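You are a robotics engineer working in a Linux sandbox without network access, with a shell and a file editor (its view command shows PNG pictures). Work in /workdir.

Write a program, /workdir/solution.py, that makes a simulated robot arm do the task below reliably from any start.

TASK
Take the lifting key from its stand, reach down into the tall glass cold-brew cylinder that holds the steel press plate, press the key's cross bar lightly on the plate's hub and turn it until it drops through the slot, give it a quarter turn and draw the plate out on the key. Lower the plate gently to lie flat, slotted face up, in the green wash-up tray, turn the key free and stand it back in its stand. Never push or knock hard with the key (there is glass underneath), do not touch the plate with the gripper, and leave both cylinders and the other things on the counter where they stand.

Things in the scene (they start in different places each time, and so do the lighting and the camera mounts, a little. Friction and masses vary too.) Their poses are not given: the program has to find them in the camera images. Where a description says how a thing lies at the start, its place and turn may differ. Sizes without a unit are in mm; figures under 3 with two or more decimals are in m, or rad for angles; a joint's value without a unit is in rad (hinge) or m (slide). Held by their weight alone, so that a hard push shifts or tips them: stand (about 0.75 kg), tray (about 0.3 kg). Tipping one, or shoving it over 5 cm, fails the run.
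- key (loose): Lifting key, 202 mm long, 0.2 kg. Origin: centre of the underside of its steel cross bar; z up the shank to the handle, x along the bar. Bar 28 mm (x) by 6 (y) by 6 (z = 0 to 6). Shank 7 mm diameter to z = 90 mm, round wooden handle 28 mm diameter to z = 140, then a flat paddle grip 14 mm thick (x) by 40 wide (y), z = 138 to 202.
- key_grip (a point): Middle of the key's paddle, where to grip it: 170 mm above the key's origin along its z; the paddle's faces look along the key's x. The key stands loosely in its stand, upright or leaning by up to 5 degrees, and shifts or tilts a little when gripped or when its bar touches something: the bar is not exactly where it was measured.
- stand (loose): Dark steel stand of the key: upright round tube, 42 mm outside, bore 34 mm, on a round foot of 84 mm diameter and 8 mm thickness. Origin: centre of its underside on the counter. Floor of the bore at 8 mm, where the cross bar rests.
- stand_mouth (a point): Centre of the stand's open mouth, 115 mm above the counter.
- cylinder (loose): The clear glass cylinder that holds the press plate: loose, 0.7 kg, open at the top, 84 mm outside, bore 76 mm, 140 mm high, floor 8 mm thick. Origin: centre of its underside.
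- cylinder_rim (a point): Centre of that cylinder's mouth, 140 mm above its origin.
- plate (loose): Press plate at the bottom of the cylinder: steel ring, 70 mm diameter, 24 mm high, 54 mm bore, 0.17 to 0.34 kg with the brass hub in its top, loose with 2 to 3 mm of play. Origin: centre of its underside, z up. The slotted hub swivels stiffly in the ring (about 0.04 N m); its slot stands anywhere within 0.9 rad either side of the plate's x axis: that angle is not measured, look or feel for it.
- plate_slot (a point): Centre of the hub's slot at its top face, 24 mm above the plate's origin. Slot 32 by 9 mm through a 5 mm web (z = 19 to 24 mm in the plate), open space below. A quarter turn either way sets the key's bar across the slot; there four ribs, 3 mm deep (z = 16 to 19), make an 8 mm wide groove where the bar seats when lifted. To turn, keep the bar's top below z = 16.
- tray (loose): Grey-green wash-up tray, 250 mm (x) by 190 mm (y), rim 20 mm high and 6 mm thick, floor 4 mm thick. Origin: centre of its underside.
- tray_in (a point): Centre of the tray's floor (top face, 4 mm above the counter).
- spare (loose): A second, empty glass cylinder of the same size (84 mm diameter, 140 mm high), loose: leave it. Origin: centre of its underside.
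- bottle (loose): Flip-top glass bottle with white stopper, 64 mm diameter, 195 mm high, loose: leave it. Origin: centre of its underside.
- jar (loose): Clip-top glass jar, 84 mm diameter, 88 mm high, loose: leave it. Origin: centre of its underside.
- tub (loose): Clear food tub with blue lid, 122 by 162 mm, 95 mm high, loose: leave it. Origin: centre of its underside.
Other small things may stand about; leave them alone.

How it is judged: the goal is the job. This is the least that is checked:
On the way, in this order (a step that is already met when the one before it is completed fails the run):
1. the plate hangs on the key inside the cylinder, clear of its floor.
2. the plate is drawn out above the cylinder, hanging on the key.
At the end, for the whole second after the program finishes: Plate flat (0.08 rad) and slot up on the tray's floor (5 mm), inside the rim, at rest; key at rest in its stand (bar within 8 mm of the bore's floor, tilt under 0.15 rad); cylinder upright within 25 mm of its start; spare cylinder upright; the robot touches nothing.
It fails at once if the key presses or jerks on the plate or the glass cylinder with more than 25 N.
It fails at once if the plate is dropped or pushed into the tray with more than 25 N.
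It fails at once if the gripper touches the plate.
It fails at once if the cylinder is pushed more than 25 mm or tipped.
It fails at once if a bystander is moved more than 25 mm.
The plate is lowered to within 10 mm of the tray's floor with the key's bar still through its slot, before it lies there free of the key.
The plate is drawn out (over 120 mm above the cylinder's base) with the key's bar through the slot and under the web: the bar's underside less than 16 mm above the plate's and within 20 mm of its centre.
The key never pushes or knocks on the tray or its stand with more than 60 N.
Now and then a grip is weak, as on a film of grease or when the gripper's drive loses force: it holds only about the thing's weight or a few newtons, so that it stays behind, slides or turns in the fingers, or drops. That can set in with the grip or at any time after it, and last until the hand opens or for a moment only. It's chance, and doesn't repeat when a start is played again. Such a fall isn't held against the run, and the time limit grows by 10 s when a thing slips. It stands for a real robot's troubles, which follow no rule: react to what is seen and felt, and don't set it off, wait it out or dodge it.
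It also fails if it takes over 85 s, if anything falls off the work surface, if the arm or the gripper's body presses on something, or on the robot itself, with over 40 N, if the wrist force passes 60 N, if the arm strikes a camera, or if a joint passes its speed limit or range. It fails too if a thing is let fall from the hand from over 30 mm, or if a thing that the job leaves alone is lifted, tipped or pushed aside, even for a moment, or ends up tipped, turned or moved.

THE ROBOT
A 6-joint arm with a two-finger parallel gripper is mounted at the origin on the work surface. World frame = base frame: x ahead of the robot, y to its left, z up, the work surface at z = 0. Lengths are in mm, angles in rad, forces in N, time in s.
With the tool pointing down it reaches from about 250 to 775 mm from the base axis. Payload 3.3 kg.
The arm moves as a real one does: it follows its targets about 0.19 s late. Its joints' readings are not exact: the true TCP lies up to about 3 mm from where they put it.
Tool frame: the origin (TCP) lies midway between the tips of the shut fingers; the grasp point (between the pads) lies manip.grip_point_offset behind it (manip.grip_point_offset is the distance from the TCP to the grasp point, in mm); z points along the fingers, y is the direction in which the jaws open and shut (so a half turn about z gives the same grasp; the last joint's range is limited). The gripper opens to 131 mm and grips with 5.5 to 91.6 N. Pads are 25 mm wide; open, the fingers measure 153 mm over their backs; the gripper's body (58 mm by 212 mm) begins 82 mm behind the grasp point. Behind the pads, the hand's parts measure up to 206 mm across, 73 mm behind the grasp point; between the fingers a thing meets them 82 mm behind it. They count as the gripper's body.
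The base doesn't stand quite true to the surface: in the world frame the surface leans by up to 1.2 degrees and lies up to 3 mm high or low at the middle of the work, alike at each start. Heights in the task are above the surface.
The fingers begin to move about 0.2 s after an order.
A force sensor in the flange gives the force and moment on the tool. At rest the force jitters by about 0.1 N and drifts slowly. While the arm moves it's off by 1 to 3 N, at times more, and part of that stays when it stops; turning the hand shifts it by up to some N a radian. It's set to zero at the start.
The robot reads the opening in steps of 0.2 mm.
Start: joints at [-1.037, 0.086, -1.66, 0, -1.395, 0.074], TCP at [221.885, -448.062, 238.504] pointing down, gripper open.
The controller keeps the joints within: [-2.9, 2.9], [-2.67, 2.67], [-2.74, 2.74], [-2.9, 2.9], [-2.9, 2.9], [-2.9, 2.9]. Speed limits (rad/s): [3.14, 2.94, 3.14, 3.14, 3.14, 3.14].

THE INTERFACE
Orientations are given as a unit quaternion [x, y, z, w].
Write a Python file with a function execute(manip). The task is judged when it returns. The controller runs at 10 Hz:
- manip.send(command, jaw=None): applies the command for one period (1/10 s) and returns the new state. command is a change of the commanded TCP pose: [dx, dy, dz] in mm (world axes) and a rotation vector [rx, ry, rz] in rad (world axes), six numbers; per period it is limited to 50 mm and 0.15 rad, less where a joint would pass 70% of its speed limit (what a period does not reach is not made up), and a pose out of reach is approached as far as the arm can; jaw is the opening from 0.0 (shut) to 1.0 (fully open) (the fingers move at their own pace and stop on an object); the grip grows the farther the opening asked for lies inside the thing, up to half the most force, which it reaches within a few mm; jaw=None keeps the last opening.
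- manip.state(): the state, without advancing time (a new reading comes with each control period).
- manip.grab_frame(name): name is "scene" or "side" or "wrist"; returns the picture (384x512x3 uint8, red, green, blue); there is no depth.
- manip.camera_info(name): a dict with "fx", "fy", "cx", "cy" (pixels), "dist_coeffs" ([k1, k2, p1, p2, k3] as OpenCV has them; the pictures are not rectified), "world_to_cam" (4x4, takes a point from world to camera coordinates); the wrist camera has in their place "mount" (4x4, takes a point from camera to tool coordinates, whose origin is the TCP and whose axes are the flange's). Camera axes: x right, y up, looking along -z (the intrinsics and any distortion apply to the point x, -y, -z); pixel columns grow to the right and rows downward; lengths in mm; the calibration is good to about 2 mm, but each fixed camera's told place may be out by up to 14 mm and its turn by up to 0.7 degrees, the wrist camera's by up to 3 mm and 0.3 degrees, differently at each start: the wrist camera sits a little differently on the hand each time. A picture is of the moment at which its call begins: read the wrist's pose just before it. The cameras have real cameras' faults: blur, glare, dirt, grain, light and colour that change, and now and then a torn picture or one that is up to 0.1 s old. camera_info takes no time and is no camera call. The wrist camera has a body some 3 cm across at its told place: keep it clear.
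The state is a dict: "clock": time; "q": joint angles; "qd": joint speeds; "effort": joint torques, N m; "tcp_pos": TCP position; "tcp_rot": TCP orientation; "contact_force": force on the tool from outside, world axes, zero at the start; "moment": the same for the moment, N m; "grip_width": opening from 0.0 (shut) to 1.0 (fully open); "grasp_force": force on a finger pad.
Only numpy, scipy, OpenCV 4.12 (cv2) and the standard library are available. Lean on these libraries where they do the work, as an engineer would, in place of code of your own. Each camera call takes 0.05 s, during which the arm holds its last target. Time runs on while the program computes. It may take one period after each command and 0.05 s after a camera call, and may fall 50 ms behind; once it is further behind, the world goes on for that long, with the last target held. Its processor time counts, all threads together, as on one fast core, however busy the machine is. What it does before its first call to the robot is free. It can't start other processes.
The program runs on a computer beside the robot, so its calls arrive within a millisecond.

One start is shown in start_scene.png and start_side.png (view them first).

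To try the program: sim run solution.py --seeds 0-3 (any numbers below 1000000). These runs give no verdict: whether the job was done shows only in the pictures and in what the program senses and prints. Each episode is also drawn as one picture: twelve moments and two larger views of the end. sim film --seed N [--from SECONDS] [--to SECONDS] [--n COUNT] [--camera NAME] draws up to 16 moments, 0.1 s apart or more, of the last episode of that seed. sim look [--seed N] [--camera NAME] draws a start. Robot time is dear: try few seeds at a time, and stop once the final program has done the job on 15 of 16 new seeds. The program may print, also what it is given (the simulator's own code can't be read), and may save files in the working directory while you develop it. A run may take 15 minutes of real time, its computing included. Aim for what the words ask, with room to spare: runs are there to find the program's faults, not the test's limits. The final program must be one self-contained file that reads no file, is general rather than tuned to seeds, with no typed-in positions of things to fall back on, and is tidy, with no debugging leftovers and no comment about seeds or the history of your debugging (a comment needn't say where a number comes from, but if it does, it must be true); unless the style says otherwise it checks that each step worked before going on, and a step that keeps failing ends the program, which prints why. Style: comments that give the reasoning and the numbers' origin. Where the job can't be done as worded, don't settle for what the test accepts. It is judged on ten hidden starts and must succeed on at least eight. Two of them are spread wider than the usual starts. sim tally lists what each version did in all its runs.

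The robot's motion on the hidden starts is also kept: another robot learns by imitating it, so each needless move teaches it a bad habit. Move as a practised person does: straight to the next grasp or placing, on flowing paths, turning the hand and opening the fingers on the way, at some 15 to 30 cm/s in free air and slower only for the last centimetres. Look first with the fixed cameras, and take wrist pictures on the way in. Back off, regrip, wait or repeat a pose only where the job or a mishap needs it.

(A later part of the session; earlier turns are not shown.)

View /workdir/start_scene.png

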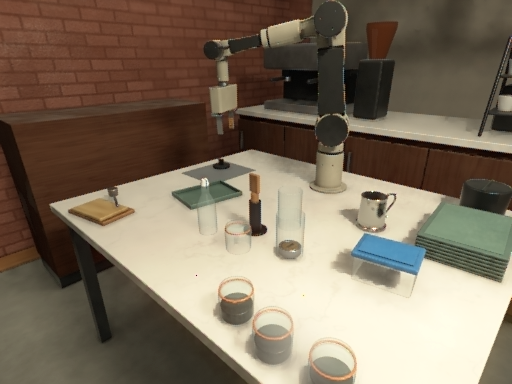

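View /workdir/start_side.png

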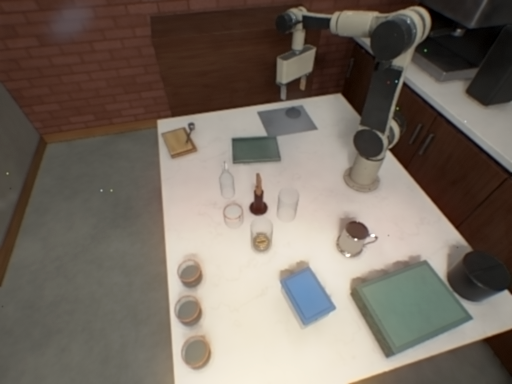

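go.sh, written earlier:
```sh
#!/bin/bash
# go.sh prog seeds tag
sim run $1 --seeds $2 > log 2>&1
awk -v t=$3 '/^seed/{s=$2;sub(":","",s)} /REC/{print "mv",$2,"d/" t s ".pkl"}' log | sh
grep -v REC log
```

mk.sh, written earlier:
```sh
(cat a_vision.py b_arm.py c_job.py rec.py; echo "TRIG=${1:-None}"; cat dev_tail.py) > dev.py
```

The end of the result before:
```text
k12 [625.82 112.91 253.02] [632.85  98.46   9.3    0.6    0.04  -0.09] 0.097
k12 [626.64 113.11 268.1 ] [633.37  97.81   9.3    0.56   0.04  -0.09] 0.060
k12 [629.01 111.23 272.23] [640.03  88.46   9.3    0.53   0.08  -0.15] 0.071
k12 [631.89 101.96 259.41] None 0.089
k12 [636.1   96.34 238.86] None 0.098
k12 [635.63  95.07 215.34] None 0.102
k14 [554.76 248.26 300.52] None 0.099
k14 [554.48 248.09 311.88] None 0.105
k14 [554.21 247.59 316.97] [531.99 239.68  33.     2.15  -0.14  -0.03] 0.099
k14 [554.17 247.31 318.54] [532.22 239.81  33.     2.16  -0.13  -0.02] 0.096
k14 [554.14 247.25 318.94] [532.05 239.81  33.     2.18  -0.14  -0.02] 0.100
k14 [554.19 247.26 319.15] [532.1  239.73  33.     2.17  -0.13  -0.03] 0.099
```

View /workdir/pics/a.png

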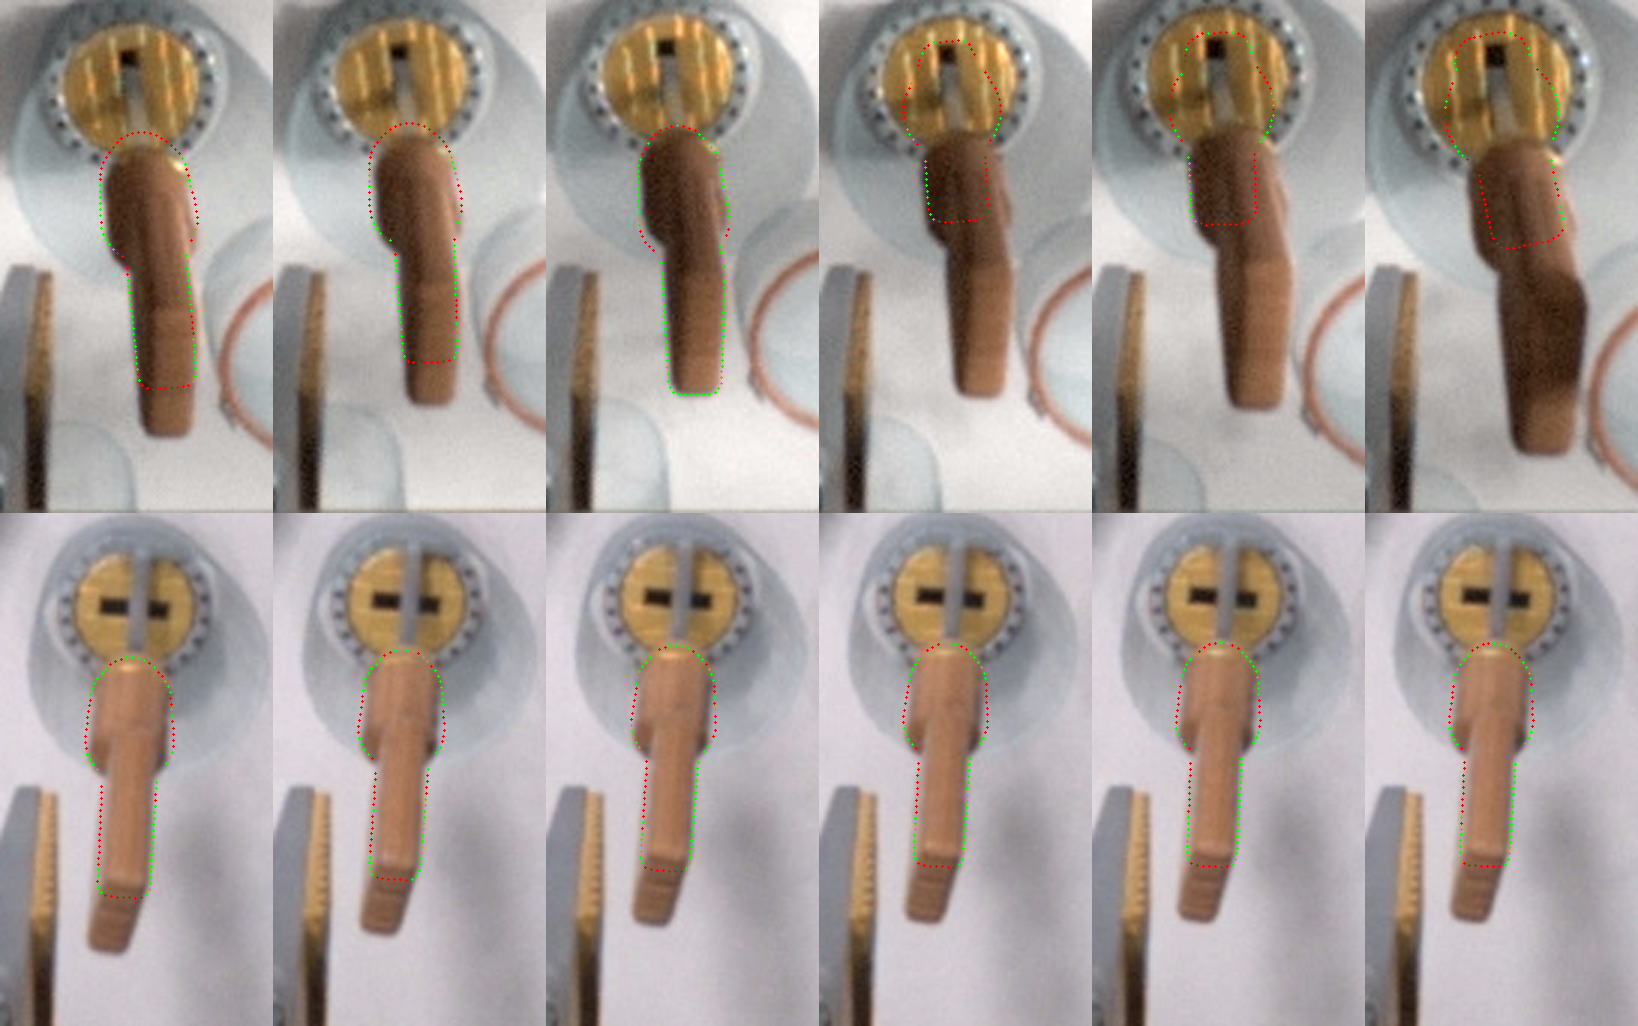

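```bash
cd /workdir && cat a_vision.py
```

```bash
cd /workdir && cat b_arm.py; cat mk.sh go.sh t15.py v.py; ls . d
```

```bash
cd /workdir && cat c_job.py
```

```text
"""Lift the press plate out of the cold-brew cylinder with the key and lay it in the tray.

The fixed cameras give rough places.  The wrist camera refines them on the way in, by fitting
the things' known outlines to its pictures; heights that matter are felt with the force sensor.
Motion is a sum of overlapping smooth strokes, so that corners are rounded and corrections blend in.

Units: mm, rad, N, s.  Poses are 4x4 matrices.  Sizes of things are those of the task description.
"""
from itertools import product

import cv2
import numpy as np
from numpy.linalg import inv, norm
from scipy.optimize import least_squares
from scipy.spatial.transform import Rotation

cv2.setNumThreads(1)  # the time of all threads is counted, so more of them gain nothing


class Failure(Exception):
    """A step cannot be done; the message says why."""


# ---------------------------------------------------------------- geometry

def pose(place=(0, 0, 0), rotvec=(0, 0, 0)):
    T = np.eye(4)
    T[:3, :3] = cv2.Rodrigues(np.array(rotvec, float))[0]
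    T[:3, 3] = place
    return T


def standing(x, y, z, yaw=0.0):
    return pose((x, y, z), (0, 0, yaw))


def apply(T, points):
    return np.asarray(points) @ T[:3, :3].T + T[:3, 3]


def heading(T):
    return np.arctan2(T[1, 0], T[0, 0])


def nearest(angle, to):
    """Bar, slot and grasp are alike after a half turn: the version of `angle` closest to `to`."""
    return to + (angle - to + np.pi / 2) % np.pi - np.pi / 2


def drum(radius, *heights, corners=40):
    a = np.arange(corners) * 2 * np.pi / corners
    return np.vstack([np.c_[radius * np.cos(a), radius * np.sin(a), np.full(corners, z)] for z in heights])


def block(xs, ys, zs, rounding=0):
    if not rounding:
        return np.array(list(product(xs, ys, zs)), float)
    core = block(*[(low + rounding, high - rounding) for low, high in (xs, ys, zs)])
    ways = np.array([w for w in product((-1, 0, 1), repeat=3) if any(w)])
    return (core[:, None] + rounding * ways / norm(ways, axis=1)[:, None]).reshape(-1, 3)


# Convex parts, as corner points in their thing's frame.
BAR = block((-14, 14), (-3, 3), (0, 6))
SHANK = drum(3.5, 6, 90, corners=12)
HANDLE = np.vstack([drum(11, 90), drum(14, 104, 140)])  # its foot is rounded in the pictures
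HANDLE_TOP = drum(14, 107, 140)  # what shows above the stand: mouth at 115, bar resting at 8
PADDLE = block((-7, 7), (-20, 20), (138, 202), rounding=3)  # rounding as seen in close pictures
FOOT = drum(42, 0, 8)
TUBE = drum(21, 8, 115)
HUB = drum(27, 0)  # the hub's frame lies in its top face, x along the slot
SLOT = block((-16, 16), (-4.5, 4.5), (0,))
GRIP_HEIGHT = 170.0  # key_grip above the bar's underside
BORE_FLOOR = 8.0  # of the stand and of the cylinder alike
MOUTH = 115.0
RIM = 140.0
PLATE_HEIGHT = 24.0
TRAY_FLOOR = 4.0

# Edges of the fully open hand in the tool frame, the hand lying to the right of each as the wrist
# camera sees it: pad tips, pad backs, finger fronts, body.  Fitted to pictures from twelve mountings.
HAND_EDGES = np.array([
    [(-10.1, 66.45, 0), (10.1, 66.45, 0)], [(10.1, -66.45, 0), (-10.1, -66.45, 0)],
    [(-11.8, 66.45, -28), (-12.05, 66.45, -3.5)], [(-12.05, -66.45, -3.5), (-11.8, -66.45, -28)],
    [(8.0, 76.85, -4), (8.15, 78.9, -36)], [(8.15, -78.9, -36), (8.0, -76.85, -4)],
    [(29, -60, -105.95), (29, -20, -105.95)], [(29, -15, -105.95), (29, 25, -105.95)]])
FULL_OPENING = 131.0
BODY_ROW = 300  # below about this row the wrist camera sees only the gripper's body


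# ---------------------------------------------------------------- pictures

def sample(image, uv):
    return cv2.remap(image, uv.astype(np.float32), None, cv2.INTER_LINEAR, borderMode=cv2.BORDER_REPLICATE)


def inside(polygon, uv, margin):
    side = np.roll(polygon, -1, 0) - polygon
    out = side[:, ::-1] * (1, -1) / (norm(side, axis=1)[:, None] + 1e-9)
    return (uv @ out.T - (polygon * out).sum(1)).max(1) < margin


class View:
    """A picture and the camera that took it.  Colours are relative to the white counter's,
    which takes out the brightness and tint of the light."""

    def __init__(self, image, info, camera, white):
        self.T = np.diag([1.0, -1, -1, 1]) @ inv(camera)  # world to OpenCV's camera axes
        self.eye = camera[:3, 3]
        self.K = np.array([[info["fx"], 0, info["cx"]], [0, info["fy"], info["cy"]], [0, 0, 1]])
        self.dist = np.asarray(info["dist_coeffs"], float)
        self.image = image  # DBG
        self.colour = cv2.GaussianBlur(image.astype(np.float32), (0, 0), 0.7) / white
        self.r, self.g, self.b = cv2.split(self.colour)
        self.light = (self.r + self.g + self.b) / 3
        self.dark = 1 - self.light
        self.warm = (self.r - self.b) / (self.light + 0.5)  # wood and brass, about 0.3; counter and steel 0
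        # Sheen pales the wood's side faces, but they stay darker than the counter.
        self.wood = self.warm + 0.6 * np.clip(self.dark, 0, 0.4)
        self.brass = np.minimum(self.r, self.g) - self.b - np.maximum(self.g - self.r, 0)  # 0.4; wood 0.1
        self.hidden = []  # polygons where the fingers are

    def project(self, points, T=np.eye(4)):
        """Written out, as cv2.projectPoints is too slow for the fits; the lenses distort radially only."""
        q = apply(self.T @ T, points)
        n = q[..., :2] / q[..., 2:]
        r2 = np.minimum((n * n).sum(-1, keepdims=True), 2)
        return n * (1 + r2 * (self.dist[0] + r2 * self.dist[1])) * self.K[[0, 1], [0, 1]] + self.K[:2, 2]

    def on_plane(self, uv, z):
        n = cv2.undistortPoints(np.array([[uv]], float), self.K, self.dist)[0, 0]
        ray = self.T[:3, :3].T @ np.r_[n, 1]
        return self.eye + ray * (z - self.eye[2]) / ray[2]

    def shows(self, point, margin):
        u, v = self.project(point)
        return margin < u < 512 - margin and margin < v < BODY_ROW - margin

    def hull(self, part, T=np.eye(4)):
        uv = self.project(part, T).astype(np.float32)
        order = cv2.convexHull(uv, returnPoints=False)[:, 0]
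        return part[order], uv[order]

    def outline(self, part, T, behind=(), hidden=None):
        """Points of a part, 2 pixels apart on its silhouette, and their outward normals in the picture.
        Points covered by the thing's parts `behind` or by the polygons `hidden` are left out."""
        corners, uv = self.hull(part, T)
        side = np.roll(uv, -1, 0) - uv
        length = norm(side, axis=1) + 1e-9
        along = np.r_[0, np.cumsum(length)]
        s = np.arange(1, min(along[-1], 2000), 2.0)
        i = np.searchsorted(along, s) - 1
        share = ((s - along[i]) / length[i])[:, None]
        points = corners[i] + share * (np.roll(corners, -1, 0)[i] - corners[i])
        at = uv[i] + share * side[i]
        seen = (at > 5).all(1) & (at < (506, BODY_ROW)).all(1)
        for polygon in [self.hull(p, T)[1] for p in behind] + (self.hidden if hidden is None else hidden):
            seen &= ~inside(polygon, at, 1.5)
        return points[seen], (side[i, ::-1] * (1, -1) / length[i, None])[seen]

    def match(self, image, layers, T, reach):
        """Paint (part, value) layers at pose T and slide them up to `reach` pixels over the image.
        Returns the best correlation and its shift in pixels."""
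        polygons = [(self.hull(part, T)[1], value) for part, value in layers]
        x, y, w, h = cv2.boundingRect(np.vstack([p for p, _ in polygons]))
        x, y, w, h = x - 6, y - 6, w + 12, h + 12
        painted = np.zeros((h, w), np.uint8)
        for polygon, value in polygons:
            cv2.fillConvexPoly(painted, np.int32((polygon - (x, y)) * 16), int(255 * value), cv2.LINE_AA, 4)
        window = cv2.getRectSubPix(image, (w + 2 * reach, h + 2 * reach), (x + (w - 1) / 2, y + (h - 1) / 2))
        _, score, _, at = cv2.minMaxLoc(cv2.matchTemplate(window, np.float32(painted), cv2.TM_CCOEFF_NORMED))
        return score, np.array(at) - reach

    @staticmethod
    def without(image, polygons):
        image = image.copy()
        image[BODY_ROW:] = 0
        for polygon in polygons:
            cv2.fillConvexPoly(image, np.int32(polygon), 0)
        return image


def find_edges(image, uv, normals, reach):
    """The steepest fall of the image along each normal, nearer ones preferred: its offset and its height.
    In a colour image, the steepest change."""
    t = np.arange(-reach - 1, reach + 1.1, 0.5)
    profile = sample(image, uv[:, None] + t[:, None] * normals[:, None])
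    fall, t = profile[:, :-4] - profile[:, 4:], t[2:-2]
    if fall.ndim == 3:
        fall = norm(fall, axis=2)
    row = np.arange(len(uv))[:, None]
    j = (fall * (1 - 0.4 * (t / reach) ** 2)).argmax(1)
    for _ in range(2):  # climb to the true peak, which the preference has shifted
        j = np.clip(j, 1, len(t) - 2)
        j += fall[row, j[:, None] + (-1, 0, 1)].argmax(1) - 1
    found = (j > 0) & (j < len(t) - 1)
    j = np.clip(j, 1, len(t) - 2)
    a, b, c = fall[row, j[:, None] + (-1, 0, 1)].T
    return t[j] + np.clip(0.25 * (a - c) / np.minimum(a - 2 * b + c, -1e-6), -0.5, 0.5), b * found


def fit(view, contours, place, guess, spread, reaches=(5, 2.5)):
    """Fit parameters x so that a thing's contours at the pose place(x) lie on the picture's edges.

    contours(T) lists (points, normals, image, contrast): each image falls by at least that contrast
    on leaving the part.  `spread` is how far x may stray from `guess` at the cost of one pixel's error.
    Returns x and, for each contour, the share of its points that found their edge."""
    guess, spread = np.array(guess, float), np.array(spread, float)
    x = guess.copy()
    for reach in reaches:
        T, found, parts = place(x), [], contours(place(x))
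        for i, (points, normals, image, contrast) in enumerate(parts):
            if len(points):
                uv = view.project(points, T)
                offset, fall = find_edges(image, uv, normals, reach)
                weight = np.clip(fall / contrast - 0.5, 0, 1)
                found.append((points, normals, uv + offset[:, None] * normals, weight, np.full(len(uv), i)))
        if not found:
            return guess, np.zeros(len(parts))
        points, normals, edges, weight, owner = map(np.concatenate, zip(*found))

        def gaps(x):
            return ((view.project(points, place(x)) - edges) * normals).sum(1)

        for scale in (reach / 2, reach / 4):  # Cauchy weights on the edges only, not on the guess
            k = np.sqrt(weight / (1 + (gaps(x) / scale) ** 2))
            x = least_squares(lambda x: np.r_[k * gaps(x), (x - guess) / spread], x, method="lm",
                              x_scale=spread, ftol=1e-2, max_nfev=3 * len(x) + 3).x
    good = (abs(gaps(x)) < 1.2) & (weight > 0.2)
    view.dbg = getattr(view, "dbg", []) + [(view.project(points, place(x)), good)]  # DBG
    return x, np.bincount(owner, good, len(parts)) / np.maximum(np.bincount(owner, None, len(parts)), 8)


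# ---------------------------------------------------------------- the fixed cameras

CELL = 5.0
GRID = np.dstack(np.meshgrid(np.arange(100, 900, CELL), np.arange(-700, 700, CELL), indexing="ij"))
IN_REACH = (norm(GRID, axis=2) > 250) & (norm(GRID, axis=2) < 775)


def fixed_view(manip, name):
    info, image = manip.camera_info(name), manip.grab_frame(name)
    # The counter's colour at each pixel: a closing 70 pixels wide removes the darker things on it.
    small = cv2.resize(image.astype(np.float32), None, fx=0.25, fy=0.25, interpolation=cv2.INTER_AREA)
    white = cv2.blur(cv2.morphologyEx(small, cv2.MORPH_CLOSE, np.ones((17, 17))), (5, 5))
    return View(image, info, inv(info["world_to_cam"]), cv2.resize(white, image.shape[1::-1]) + 1)


def from_above(view, image, z, shift=(0, 0)):
    """The image, clipped to 0..1, as a map of the plane at height z."""
    plane = np.dstack([GRID + shift, np.full(GRID.shape[:2], z)])
    return np.clip(sample(image, view.project(plane)), 0, 1)


def ring_mean(chart, inner, outer):
    n = int(outer / CELL)
    distance = np.hypot(*np.mgrid[-n:n + 1, -n:n + 1]) * CELL
    kernel = np.float32((distance >= inner) & (distance <= outer))
    return cv2.filter2D(chart, -1, kernel / kernel.sum())


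def peak(chart):
    return GRID[np.unravel_index(chart.argmax(), chart.shape)]


def widen(chart, by):
    return cv2.dilate(chart, np.ones((2 * int(by / CELL) + 1,) * 2))


def rough_stand(views):
    """A dark disc on a light ground, with a dark column and then wood above it.  Each camera may be
    some 30 mm out, so each one's own find is returned, near the place where both agree."""
    charts = []
    for view in views:
        dark, wood = (0.75 - view.light) / 0.35, view.warm / 0.2
        ground = from_above(view, dark, 6)
        foot = np.maximum(ring_mean(ground, 0, 38) - ring_mean(ground, 52, 70), 0)
        tube = ring_mean(from_above(view, dark, 45) + from_above(view, dark, 90), 0, 12) / 2
        grip = ring_mean(from_above(view, wood, 135) + from_above(view, wood, 180), 0, 8) / 2
        charts.append(foot * tube * (0.2 + grip) * IN_REACH)
    agreed = sum(widen(chart, 20) for chart in charts)
    if agreed.max() < 0.4:  # a clear view from both cameras gives 1.3 to 2
        raise Failure("the key in its stand was not found")
    near = norm(GRID - peak(agreed), axis=2) < 60
    return [peak(chart * near) for chart in charts]


def rough_key_yaw(views, finds):
    """Good to some 0.4 rad, which is enough to turn the hand on the way."""
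    return max(np.arange(0, np.pi, np.pi / 18), key=lambda yaw: sum(
        view.match(view.warm, [(PADDLE, 1), (HANDLE_TOP, 1)], standing(*find, BORE_FLOOR, yaw), 6)[0]
        for view, find in zip(views, finds)))


def rough_plates(views, shifts, stand):
    """The likeliest places of the plate, best first: a dim disc with a warm middle.  It is only some
    20 pixels wide and may be behind the key, so the wrist camera has the last word."""
    charts = []
    for view, shift in zip(views, shifts):
        key = np.zeros_like(view.light)
        cv2.fillConvexPoly(key, np.int32(view.hull(drum(22, 0, 210), standing(*(stand + shift), 0))[1]), 1)
        dim = from_above(view, (0.97 - view.light) / 0.25 * (1 - key), 24, shift)
        brass = from_above(view, (view.warm - 2 * np.maximum(view.g - view.r, 0)) / 0.15 * (1 - key), 32, shift)
        disc = np.maximum(ring_mean(dim, 0, 33) - ring_mean(dim, 55, 75), 0)
        charts.append(widen(disc * np.maximum(ring_mean(brass, 0, 22) - ring_mean(brass, 36, 55), 0), 10))
    chart = cv2.blur(charts[0] + charts[1] + 2 * np.sqrt(charts[0] * charts[1]), (3, 3))
    chart *= IN_REACH & (norm(GRID - stand, axis=2) > 84)  # foot and cylinder cannot overlap
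    places = []
    for _ in range(4):
        places.append(peak(chart))
        chart *= norm(GRID - places[-1], axis=2) > 100
    return places


def rough_tray(views, shifts):
    """The middle of a green rectangle of the tray's size with no green around it."""
    green = sum(from_above(view, np.minimum((view.g - view.r) / (view.light + 0.15) / 0.15,
                                            (view.g - view.b + 0.08) / 0.05), 10, shift)
                for view, shift in zip(views, shifts)) / len(views)
    chart = np.zeros_like(green)
    for angle in range(0, 180, 10):
        inner, outer = np.zeros((2, 81, 81), np.float32)
        for kernel, size in ((inner, (250, 190)), (outer, (310, 250))):
            corners = cv2.boxPoints(((40, 40), np.divide(size, CELL), angle))
            cv2.fillConvexPoly(kernel, np.int32(corners.round()), 1)
        outer -= inner
        chart = np.maximum(chart, cv2.filter2D(green, -1, inner / inner.sum() - outer / outer.sum()))
    chart *= widen(np.float32(IN_REACH), 50)
    if chart.max() < 0.35:  # 1 for a perfect match
        raise Failure("the tray was not found")
    return peak(chart)


# ---------------------------------------------------------------- the wrist camera

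def wrist_view(image, info, camera):
    # The counter fills most of the picture, and is lighter than nearly everything on it.
    white = np.percentile(image[:BODY_ROW:6, ::6].reshape(-1, 3), 65, axis=0).astype(np.float32) + 1
    return View(image, info, camera, white)


def calibrate_mount(image, info):
    """The camera's true seat on the hand, from where it sees the open hand's edges."""
    told = np.asarray(info["mount"])
    view, eye = wrist_view(image, info, told), pose(told[:3, 3])
    points = np.linspace(HAND_EDGES[:, 0], HAND_EDGES[:, 1], 12, axis=1)
    side = np.diff(view.project(HAND_EDGES), axis=1)
    normals = np.repeat((side[..., ::-1] * (1, -1) / norm(side, axis=2, keepdims=True))[:, 0], 12, axis=0)
    contour = (points.reshape(-1, 3), normals, view.r - 2 * view.b, 0.1)  # high on the dark or orange hand

    def place(x):
        return eye @ pose(x[:3], x[3:]) @ inv(eye)

    x, (share,) = fit(view, lambda T: [contour], place, np.zeros(6), [3] * 3 + [0.005] * 3, (9, 5, 3, 2))
    return inv(place(x)) @ told if share > 0.6 else told


def see_stand(view, guess, key=()):
    """Centres of the stand's underside and of its mouth, searched near the guess for the former and
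    placed at its height (blur makes dark things look small, so apparent size tells no true height).
    `key` are the polygons of the key in the hand; without them the key is taken to stand in it."""
    if not view.shows(guess, 35):
        return None
    plug = [] if key else [drum(17, MOUTH, 205)]
    layers = [(FOOT, 1), (TUBE, 1)] + [(part, 0.5) for part in plug]
    score, shift = view.match(np.clip(view.dark, 0.2, 0.7), layers, pose(guess), 10 if key else 35)
    hidden = view.hidden + list(key)

    def contours(T):
        return [(*view.outline(FOOT, T, [TUBE] + plug, hidden), view.dark, 0.1),
                (*view.outline(TUBE, T, [FOOT] + plug, hidden), view.dark, 0.1)]

    def place(x):
        return pose(x[:3], (x[3], x[4], 0))

    start = view.on_plane(view.project(guess) + shift, guess[2])
    x, shares = fit(view, contours, place, [*start, 0, 0], (10, 10, 10, 0.01, 0.01))
    if score < 0.5 or shares[0] < 0.7 or not view.shows(x[:3], 35):
        return None
    return np.array([view.on_plane(view.project((0, 0, z), place(x)), guess[2] + z) for z in (0, MOUTH)])


def key_pose(x):
    """From (x, y of key_grip, z of the bar when upright, yaw, lean towards x, lean towards y)."""
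    return pose((x[0], x[1], x[2] + GRIP_HEIGHT), (-x[5], x[4], 0)) @ standing(0, 0, -GRIP_HEIGHT, x[3])


def see_key(view, foot, yaw=None):
    """The six numbers of key_pose for the key standing with its bar near `foot`; None if not seen.
    In its stand it is nearly upright at any yaw.  Let go elsewhere at a known `yaw`, it may lean any way."""
    if yaw is None:
        handle, reach = HANDLE_TOP, 20
        tries = [(0, 0, yaw) for yaw in np.arange(0, np.pi, np.pi / 12)]
    else:
        handle, reach = HANDLE, 14
        tries = [(x, y, yaw + turn) for x, y in product(range(-40, 41, 20), repeat=2) for turn in (-0.2, 0.2)]

    def leaning(x, y, yaw):
        return np.array([foot[0] + x, foot[1] + y, foot[2], yaw, x / GRIP_HEIGHT, y / GRIP_HEIGHT])

    def contours(T):
        return [(*view.outline(PADDLE, T, [handle]), view.wood, 0.05),
                (*view.outline(handle, T, [PADDLE]), view.wood, 0.05)]

    if not view.shows(foot + (0, 0, GRIP_HEIGHT), 40):
        return None
    red = view.without(np.maximum(view.warm - np.maximum(1.5 * view.brass - 0.2, 0), 0), view.hidden)
    score, shift, best = max(((*view.match(red, [(PADDLE, 1), (handle, 1)], key_pose(leaning(*t)), reach), t)
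                              for t in tries), key=lambda found: found[0])
    grip = foot + (*best[:2], GRIP_HEIGHT)
    moved = view.on_plane(view.project(grip) + shift, grip[2]) - foot
    x, shares = fit(view, contours, key_pose, leaning(*moved[:2], best[2]), (10, 10, 1, 0.5, 0.01, 0.01), (6, 4, 2.5))
    return leaning(*(x[:2] - foot[:2]), x[3]) if score > 0.6 and shares[0] > 0.55 else None


def see_hub(view, height, near=None, key=(), slot_shows=True):
    """The slot's centre in the plane at `height`, and its yaw: (x, y, z, yaw), or None if not seen.
    The whole picture is searched unless `near` gives these four roughly."""
    hidden = view.hidden + list(key)
    if near is None:
        brass = view.without(view.brass, hidden)
        at = cv2.minMaxLoc(cv2.blur(brass, (31, 31)) - cv2.blur(brass, (71, 71)))[3]
        place = view.on_plane(at, height)
        score, shift, yaw = max(((*view.match(brass, [(HUB, 1), (SLOT, 0)], standing(*place, yaw), 10), yaw)
                                 for yaw in np.arange(0, np.pi, np.pi / 12)), key=lambda found: found[0])
        if score < 0.7:
            return None
        near = [*view.on_plane(view.project(place) + shift, height), yaw]
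    hole = view.dark - 2 * view.brass

    def contours(T):
        parts = [(*view.outline(HUB, T, hidden=hidden), view.brass, 0.05)]
        return parts + [(*view.outline(SLOT, T, hidden=hidden), hole, 0.15)] if slot_shows else parts

    x, shares = fit(view, contours, lambda x: standing(*x), near, (10, 10, 8, 0.3 if slot_shows else 1e-3), (7, 4, 2.5))
    # As for the stand, the fitted height only takes up the blur; the line of sight is what counts.
    return np.r_[view.on_plane(view.project(x[:3]), height), x[3]] if shares.min() > 0.5 else None


def see_tray_under(view, spot):
    """Whether the ground is green around a plate that is to lie at `spot`."""
    uv = view.project(drum(48, TRAY_FLOOR) + np.r_[spot, 0])
    return np.mean(sample((view.g - view.r) / (view.light + 0.15), uv[None]) > 0.06) > 0.6  # the hand hides a part


# The key in the hand: its x along the jaws' travel, its z against the fingers.
KEY_AXES = np.array([[0, 1, 0, 0], [1, 0, 0, 0], [0, 0, -1, 0], [0, 0, 0, 1.0]])
SWING = 4  # of the six numbers below, the turn in the plane of the pads


def held_pose(x):
    """The key in the tool frame, from the place of key_grip and a rotation vector about it."""
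    return pose(x[:3], x[3:]) @ KEY_AXES @ pose((0, 0, -GRIP_HEIGHT))


def see_bar(view, tcp, held):
    """The six numbers of held_pose that put the bar where it is seen.  The pads leave it free only to swing.
    Bright steel is lighter or darker than what lies behind it, so any change of colour counts as an edge."""
    def contours(T):
        return [(*view.outline(BAR, T, [SHANK, HANDLE]), view.colour, 0.08),
                (*view.outline(SHANK, T, [BAR, HANDLE]), view.colour, 0.08)]

    def place(x):
        return tcp @ held_pose(np.r_[held[:3], x, held[5]])

    points, normals = view.outline(BAR, place(held[3:5]), [SHANK])
    swings = held[SWING] + np.arange(-0.15, 0.15, 0.004)  # 25 mm either way, in steps of 0.7 pixels
    uv = np.array([view.project(points, place((held[3], swing))) for swing in swings])
    edge = np.minimum(norm(sample(view.colour, uv - normals) - sample(view.colour, uv + normals), axis=2), 0.2)
    # Both long sides and the ends must show, which a single edge in the background cannot imitate.
    sides = [normals[:, 1] < -0.7, normals[:, 1] > 0.7, abs(normals[:, 0]) > 0.7]
    score = np.prod([edge[:, side].mean(1) for side in sides], axis=0)
    # The handle's end is too vague to measure by, but it tells the bar from the slot.
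    points, normals = view.outline(HANDLE, place(held[3:5]), [PADDLE])
    uv = np.array([view.project(points, place((held[3], swing))) for swing in swings])
    red = view.warm - view.brass
    score *= np.maximum((sample(red, uv - 4 * normals) - sample(red, uv + 4 * normals)).mean(1), 0) ** 2
    x, shares = fit(view, contours, place, (held[3], swings[score.argmax()]), (0.01, 0.02), (2.5, 2))
    return np.r_[held[:3], x, held[5]] if shares[0] > 0.65 else None


def see_bar_through_slot(view, tcp, held):
    """As see_bar, from the piece of the bar's near edge that shows against the dark when it lies across the slot."""
    def place(x):
        return tcp @ held_pose(np.r_[held[:SWING], x, held[5]])

    edge = np.array([(along, 3, 0) for along in np.linspace(-2.5, 2.5, 8)])
    linear = view.light ** 2.2  # blur is even-handed only without the picture's gamma
    x, (share,) = fit(view, lambda T: [(edge, np.tile((0.0, -1.0), (8, 1)), linear, 0.02)],
                      place, [held[SWING]], [0.05], (5, 2))
    return np.r_[held[:SWING], x, held[5]] if share > 0.7 else None


def see_hanging(view, key, polygons):
    """The tilt of a plate hanging on the key at pose `key`, positive with the camera's side up, and the hub's
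    distance in pixels from where it hangs when the bar is seated.  None if there is no hub about there."""
    def place(x):
        return key @ pose((x[0], x[1], 6 + x[2]), (x[3], 0, 0)) @ pose((0, 0, 5))  # pivots on the bar's top

    def contours(T):
        return [(*view.outline(HUB, T, hidden=view.hidden + polygons), view.brass, 0.05)]

    best = (0.0, None)
    for tilt in (0, 0.4, -0.4, 0.8, -0.8):
        x, (share,) = fit(view, contours, place, (0, -4 * tilt, 0, tilt), (2, 2, 4, 0.15), (4, 2.5))
        if share > best[0] + 0.05:
            best = (share, x)
        if share > 0.85:
            break
    share, x = best
    if share < 0.6:
        return None
    return x[3], norm(view.project((0, 0, 0), place(x)) - view.project((0, 0, 11), key))


def see_slide(view, tcp, held):
    """How much lower than `held` the key hangs, from the far top edge of the paddle.  In a sound grip
    that edge lies behind the gripper's body; it comes into view when the key slides down."""
    slides = np.arange(-10.0, 45.0)
    edge = np.array([[(across, -20, 201 - slide) for across in (2, 3, 4)] for slide in slides])
    uv = view.project(edge, tcp @ held_pose(held))
    fall = (sample(view.wood, uv - (0, 3)) - sample(view.wood, uv + (0, 3))).mean(1)
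    fall[uv[:, 0, 1] > view.project(HAND_EDGES[-1].mean(0), tcp)[1] - 6] = 0
    fall[sample(view.warm, uv + (0, 5)).mean(1) > 0.1] = 0  # a shadow's edge on the wood
    return slides[fall.argmax()] if fall.max() > 0.15 else 0.0
```

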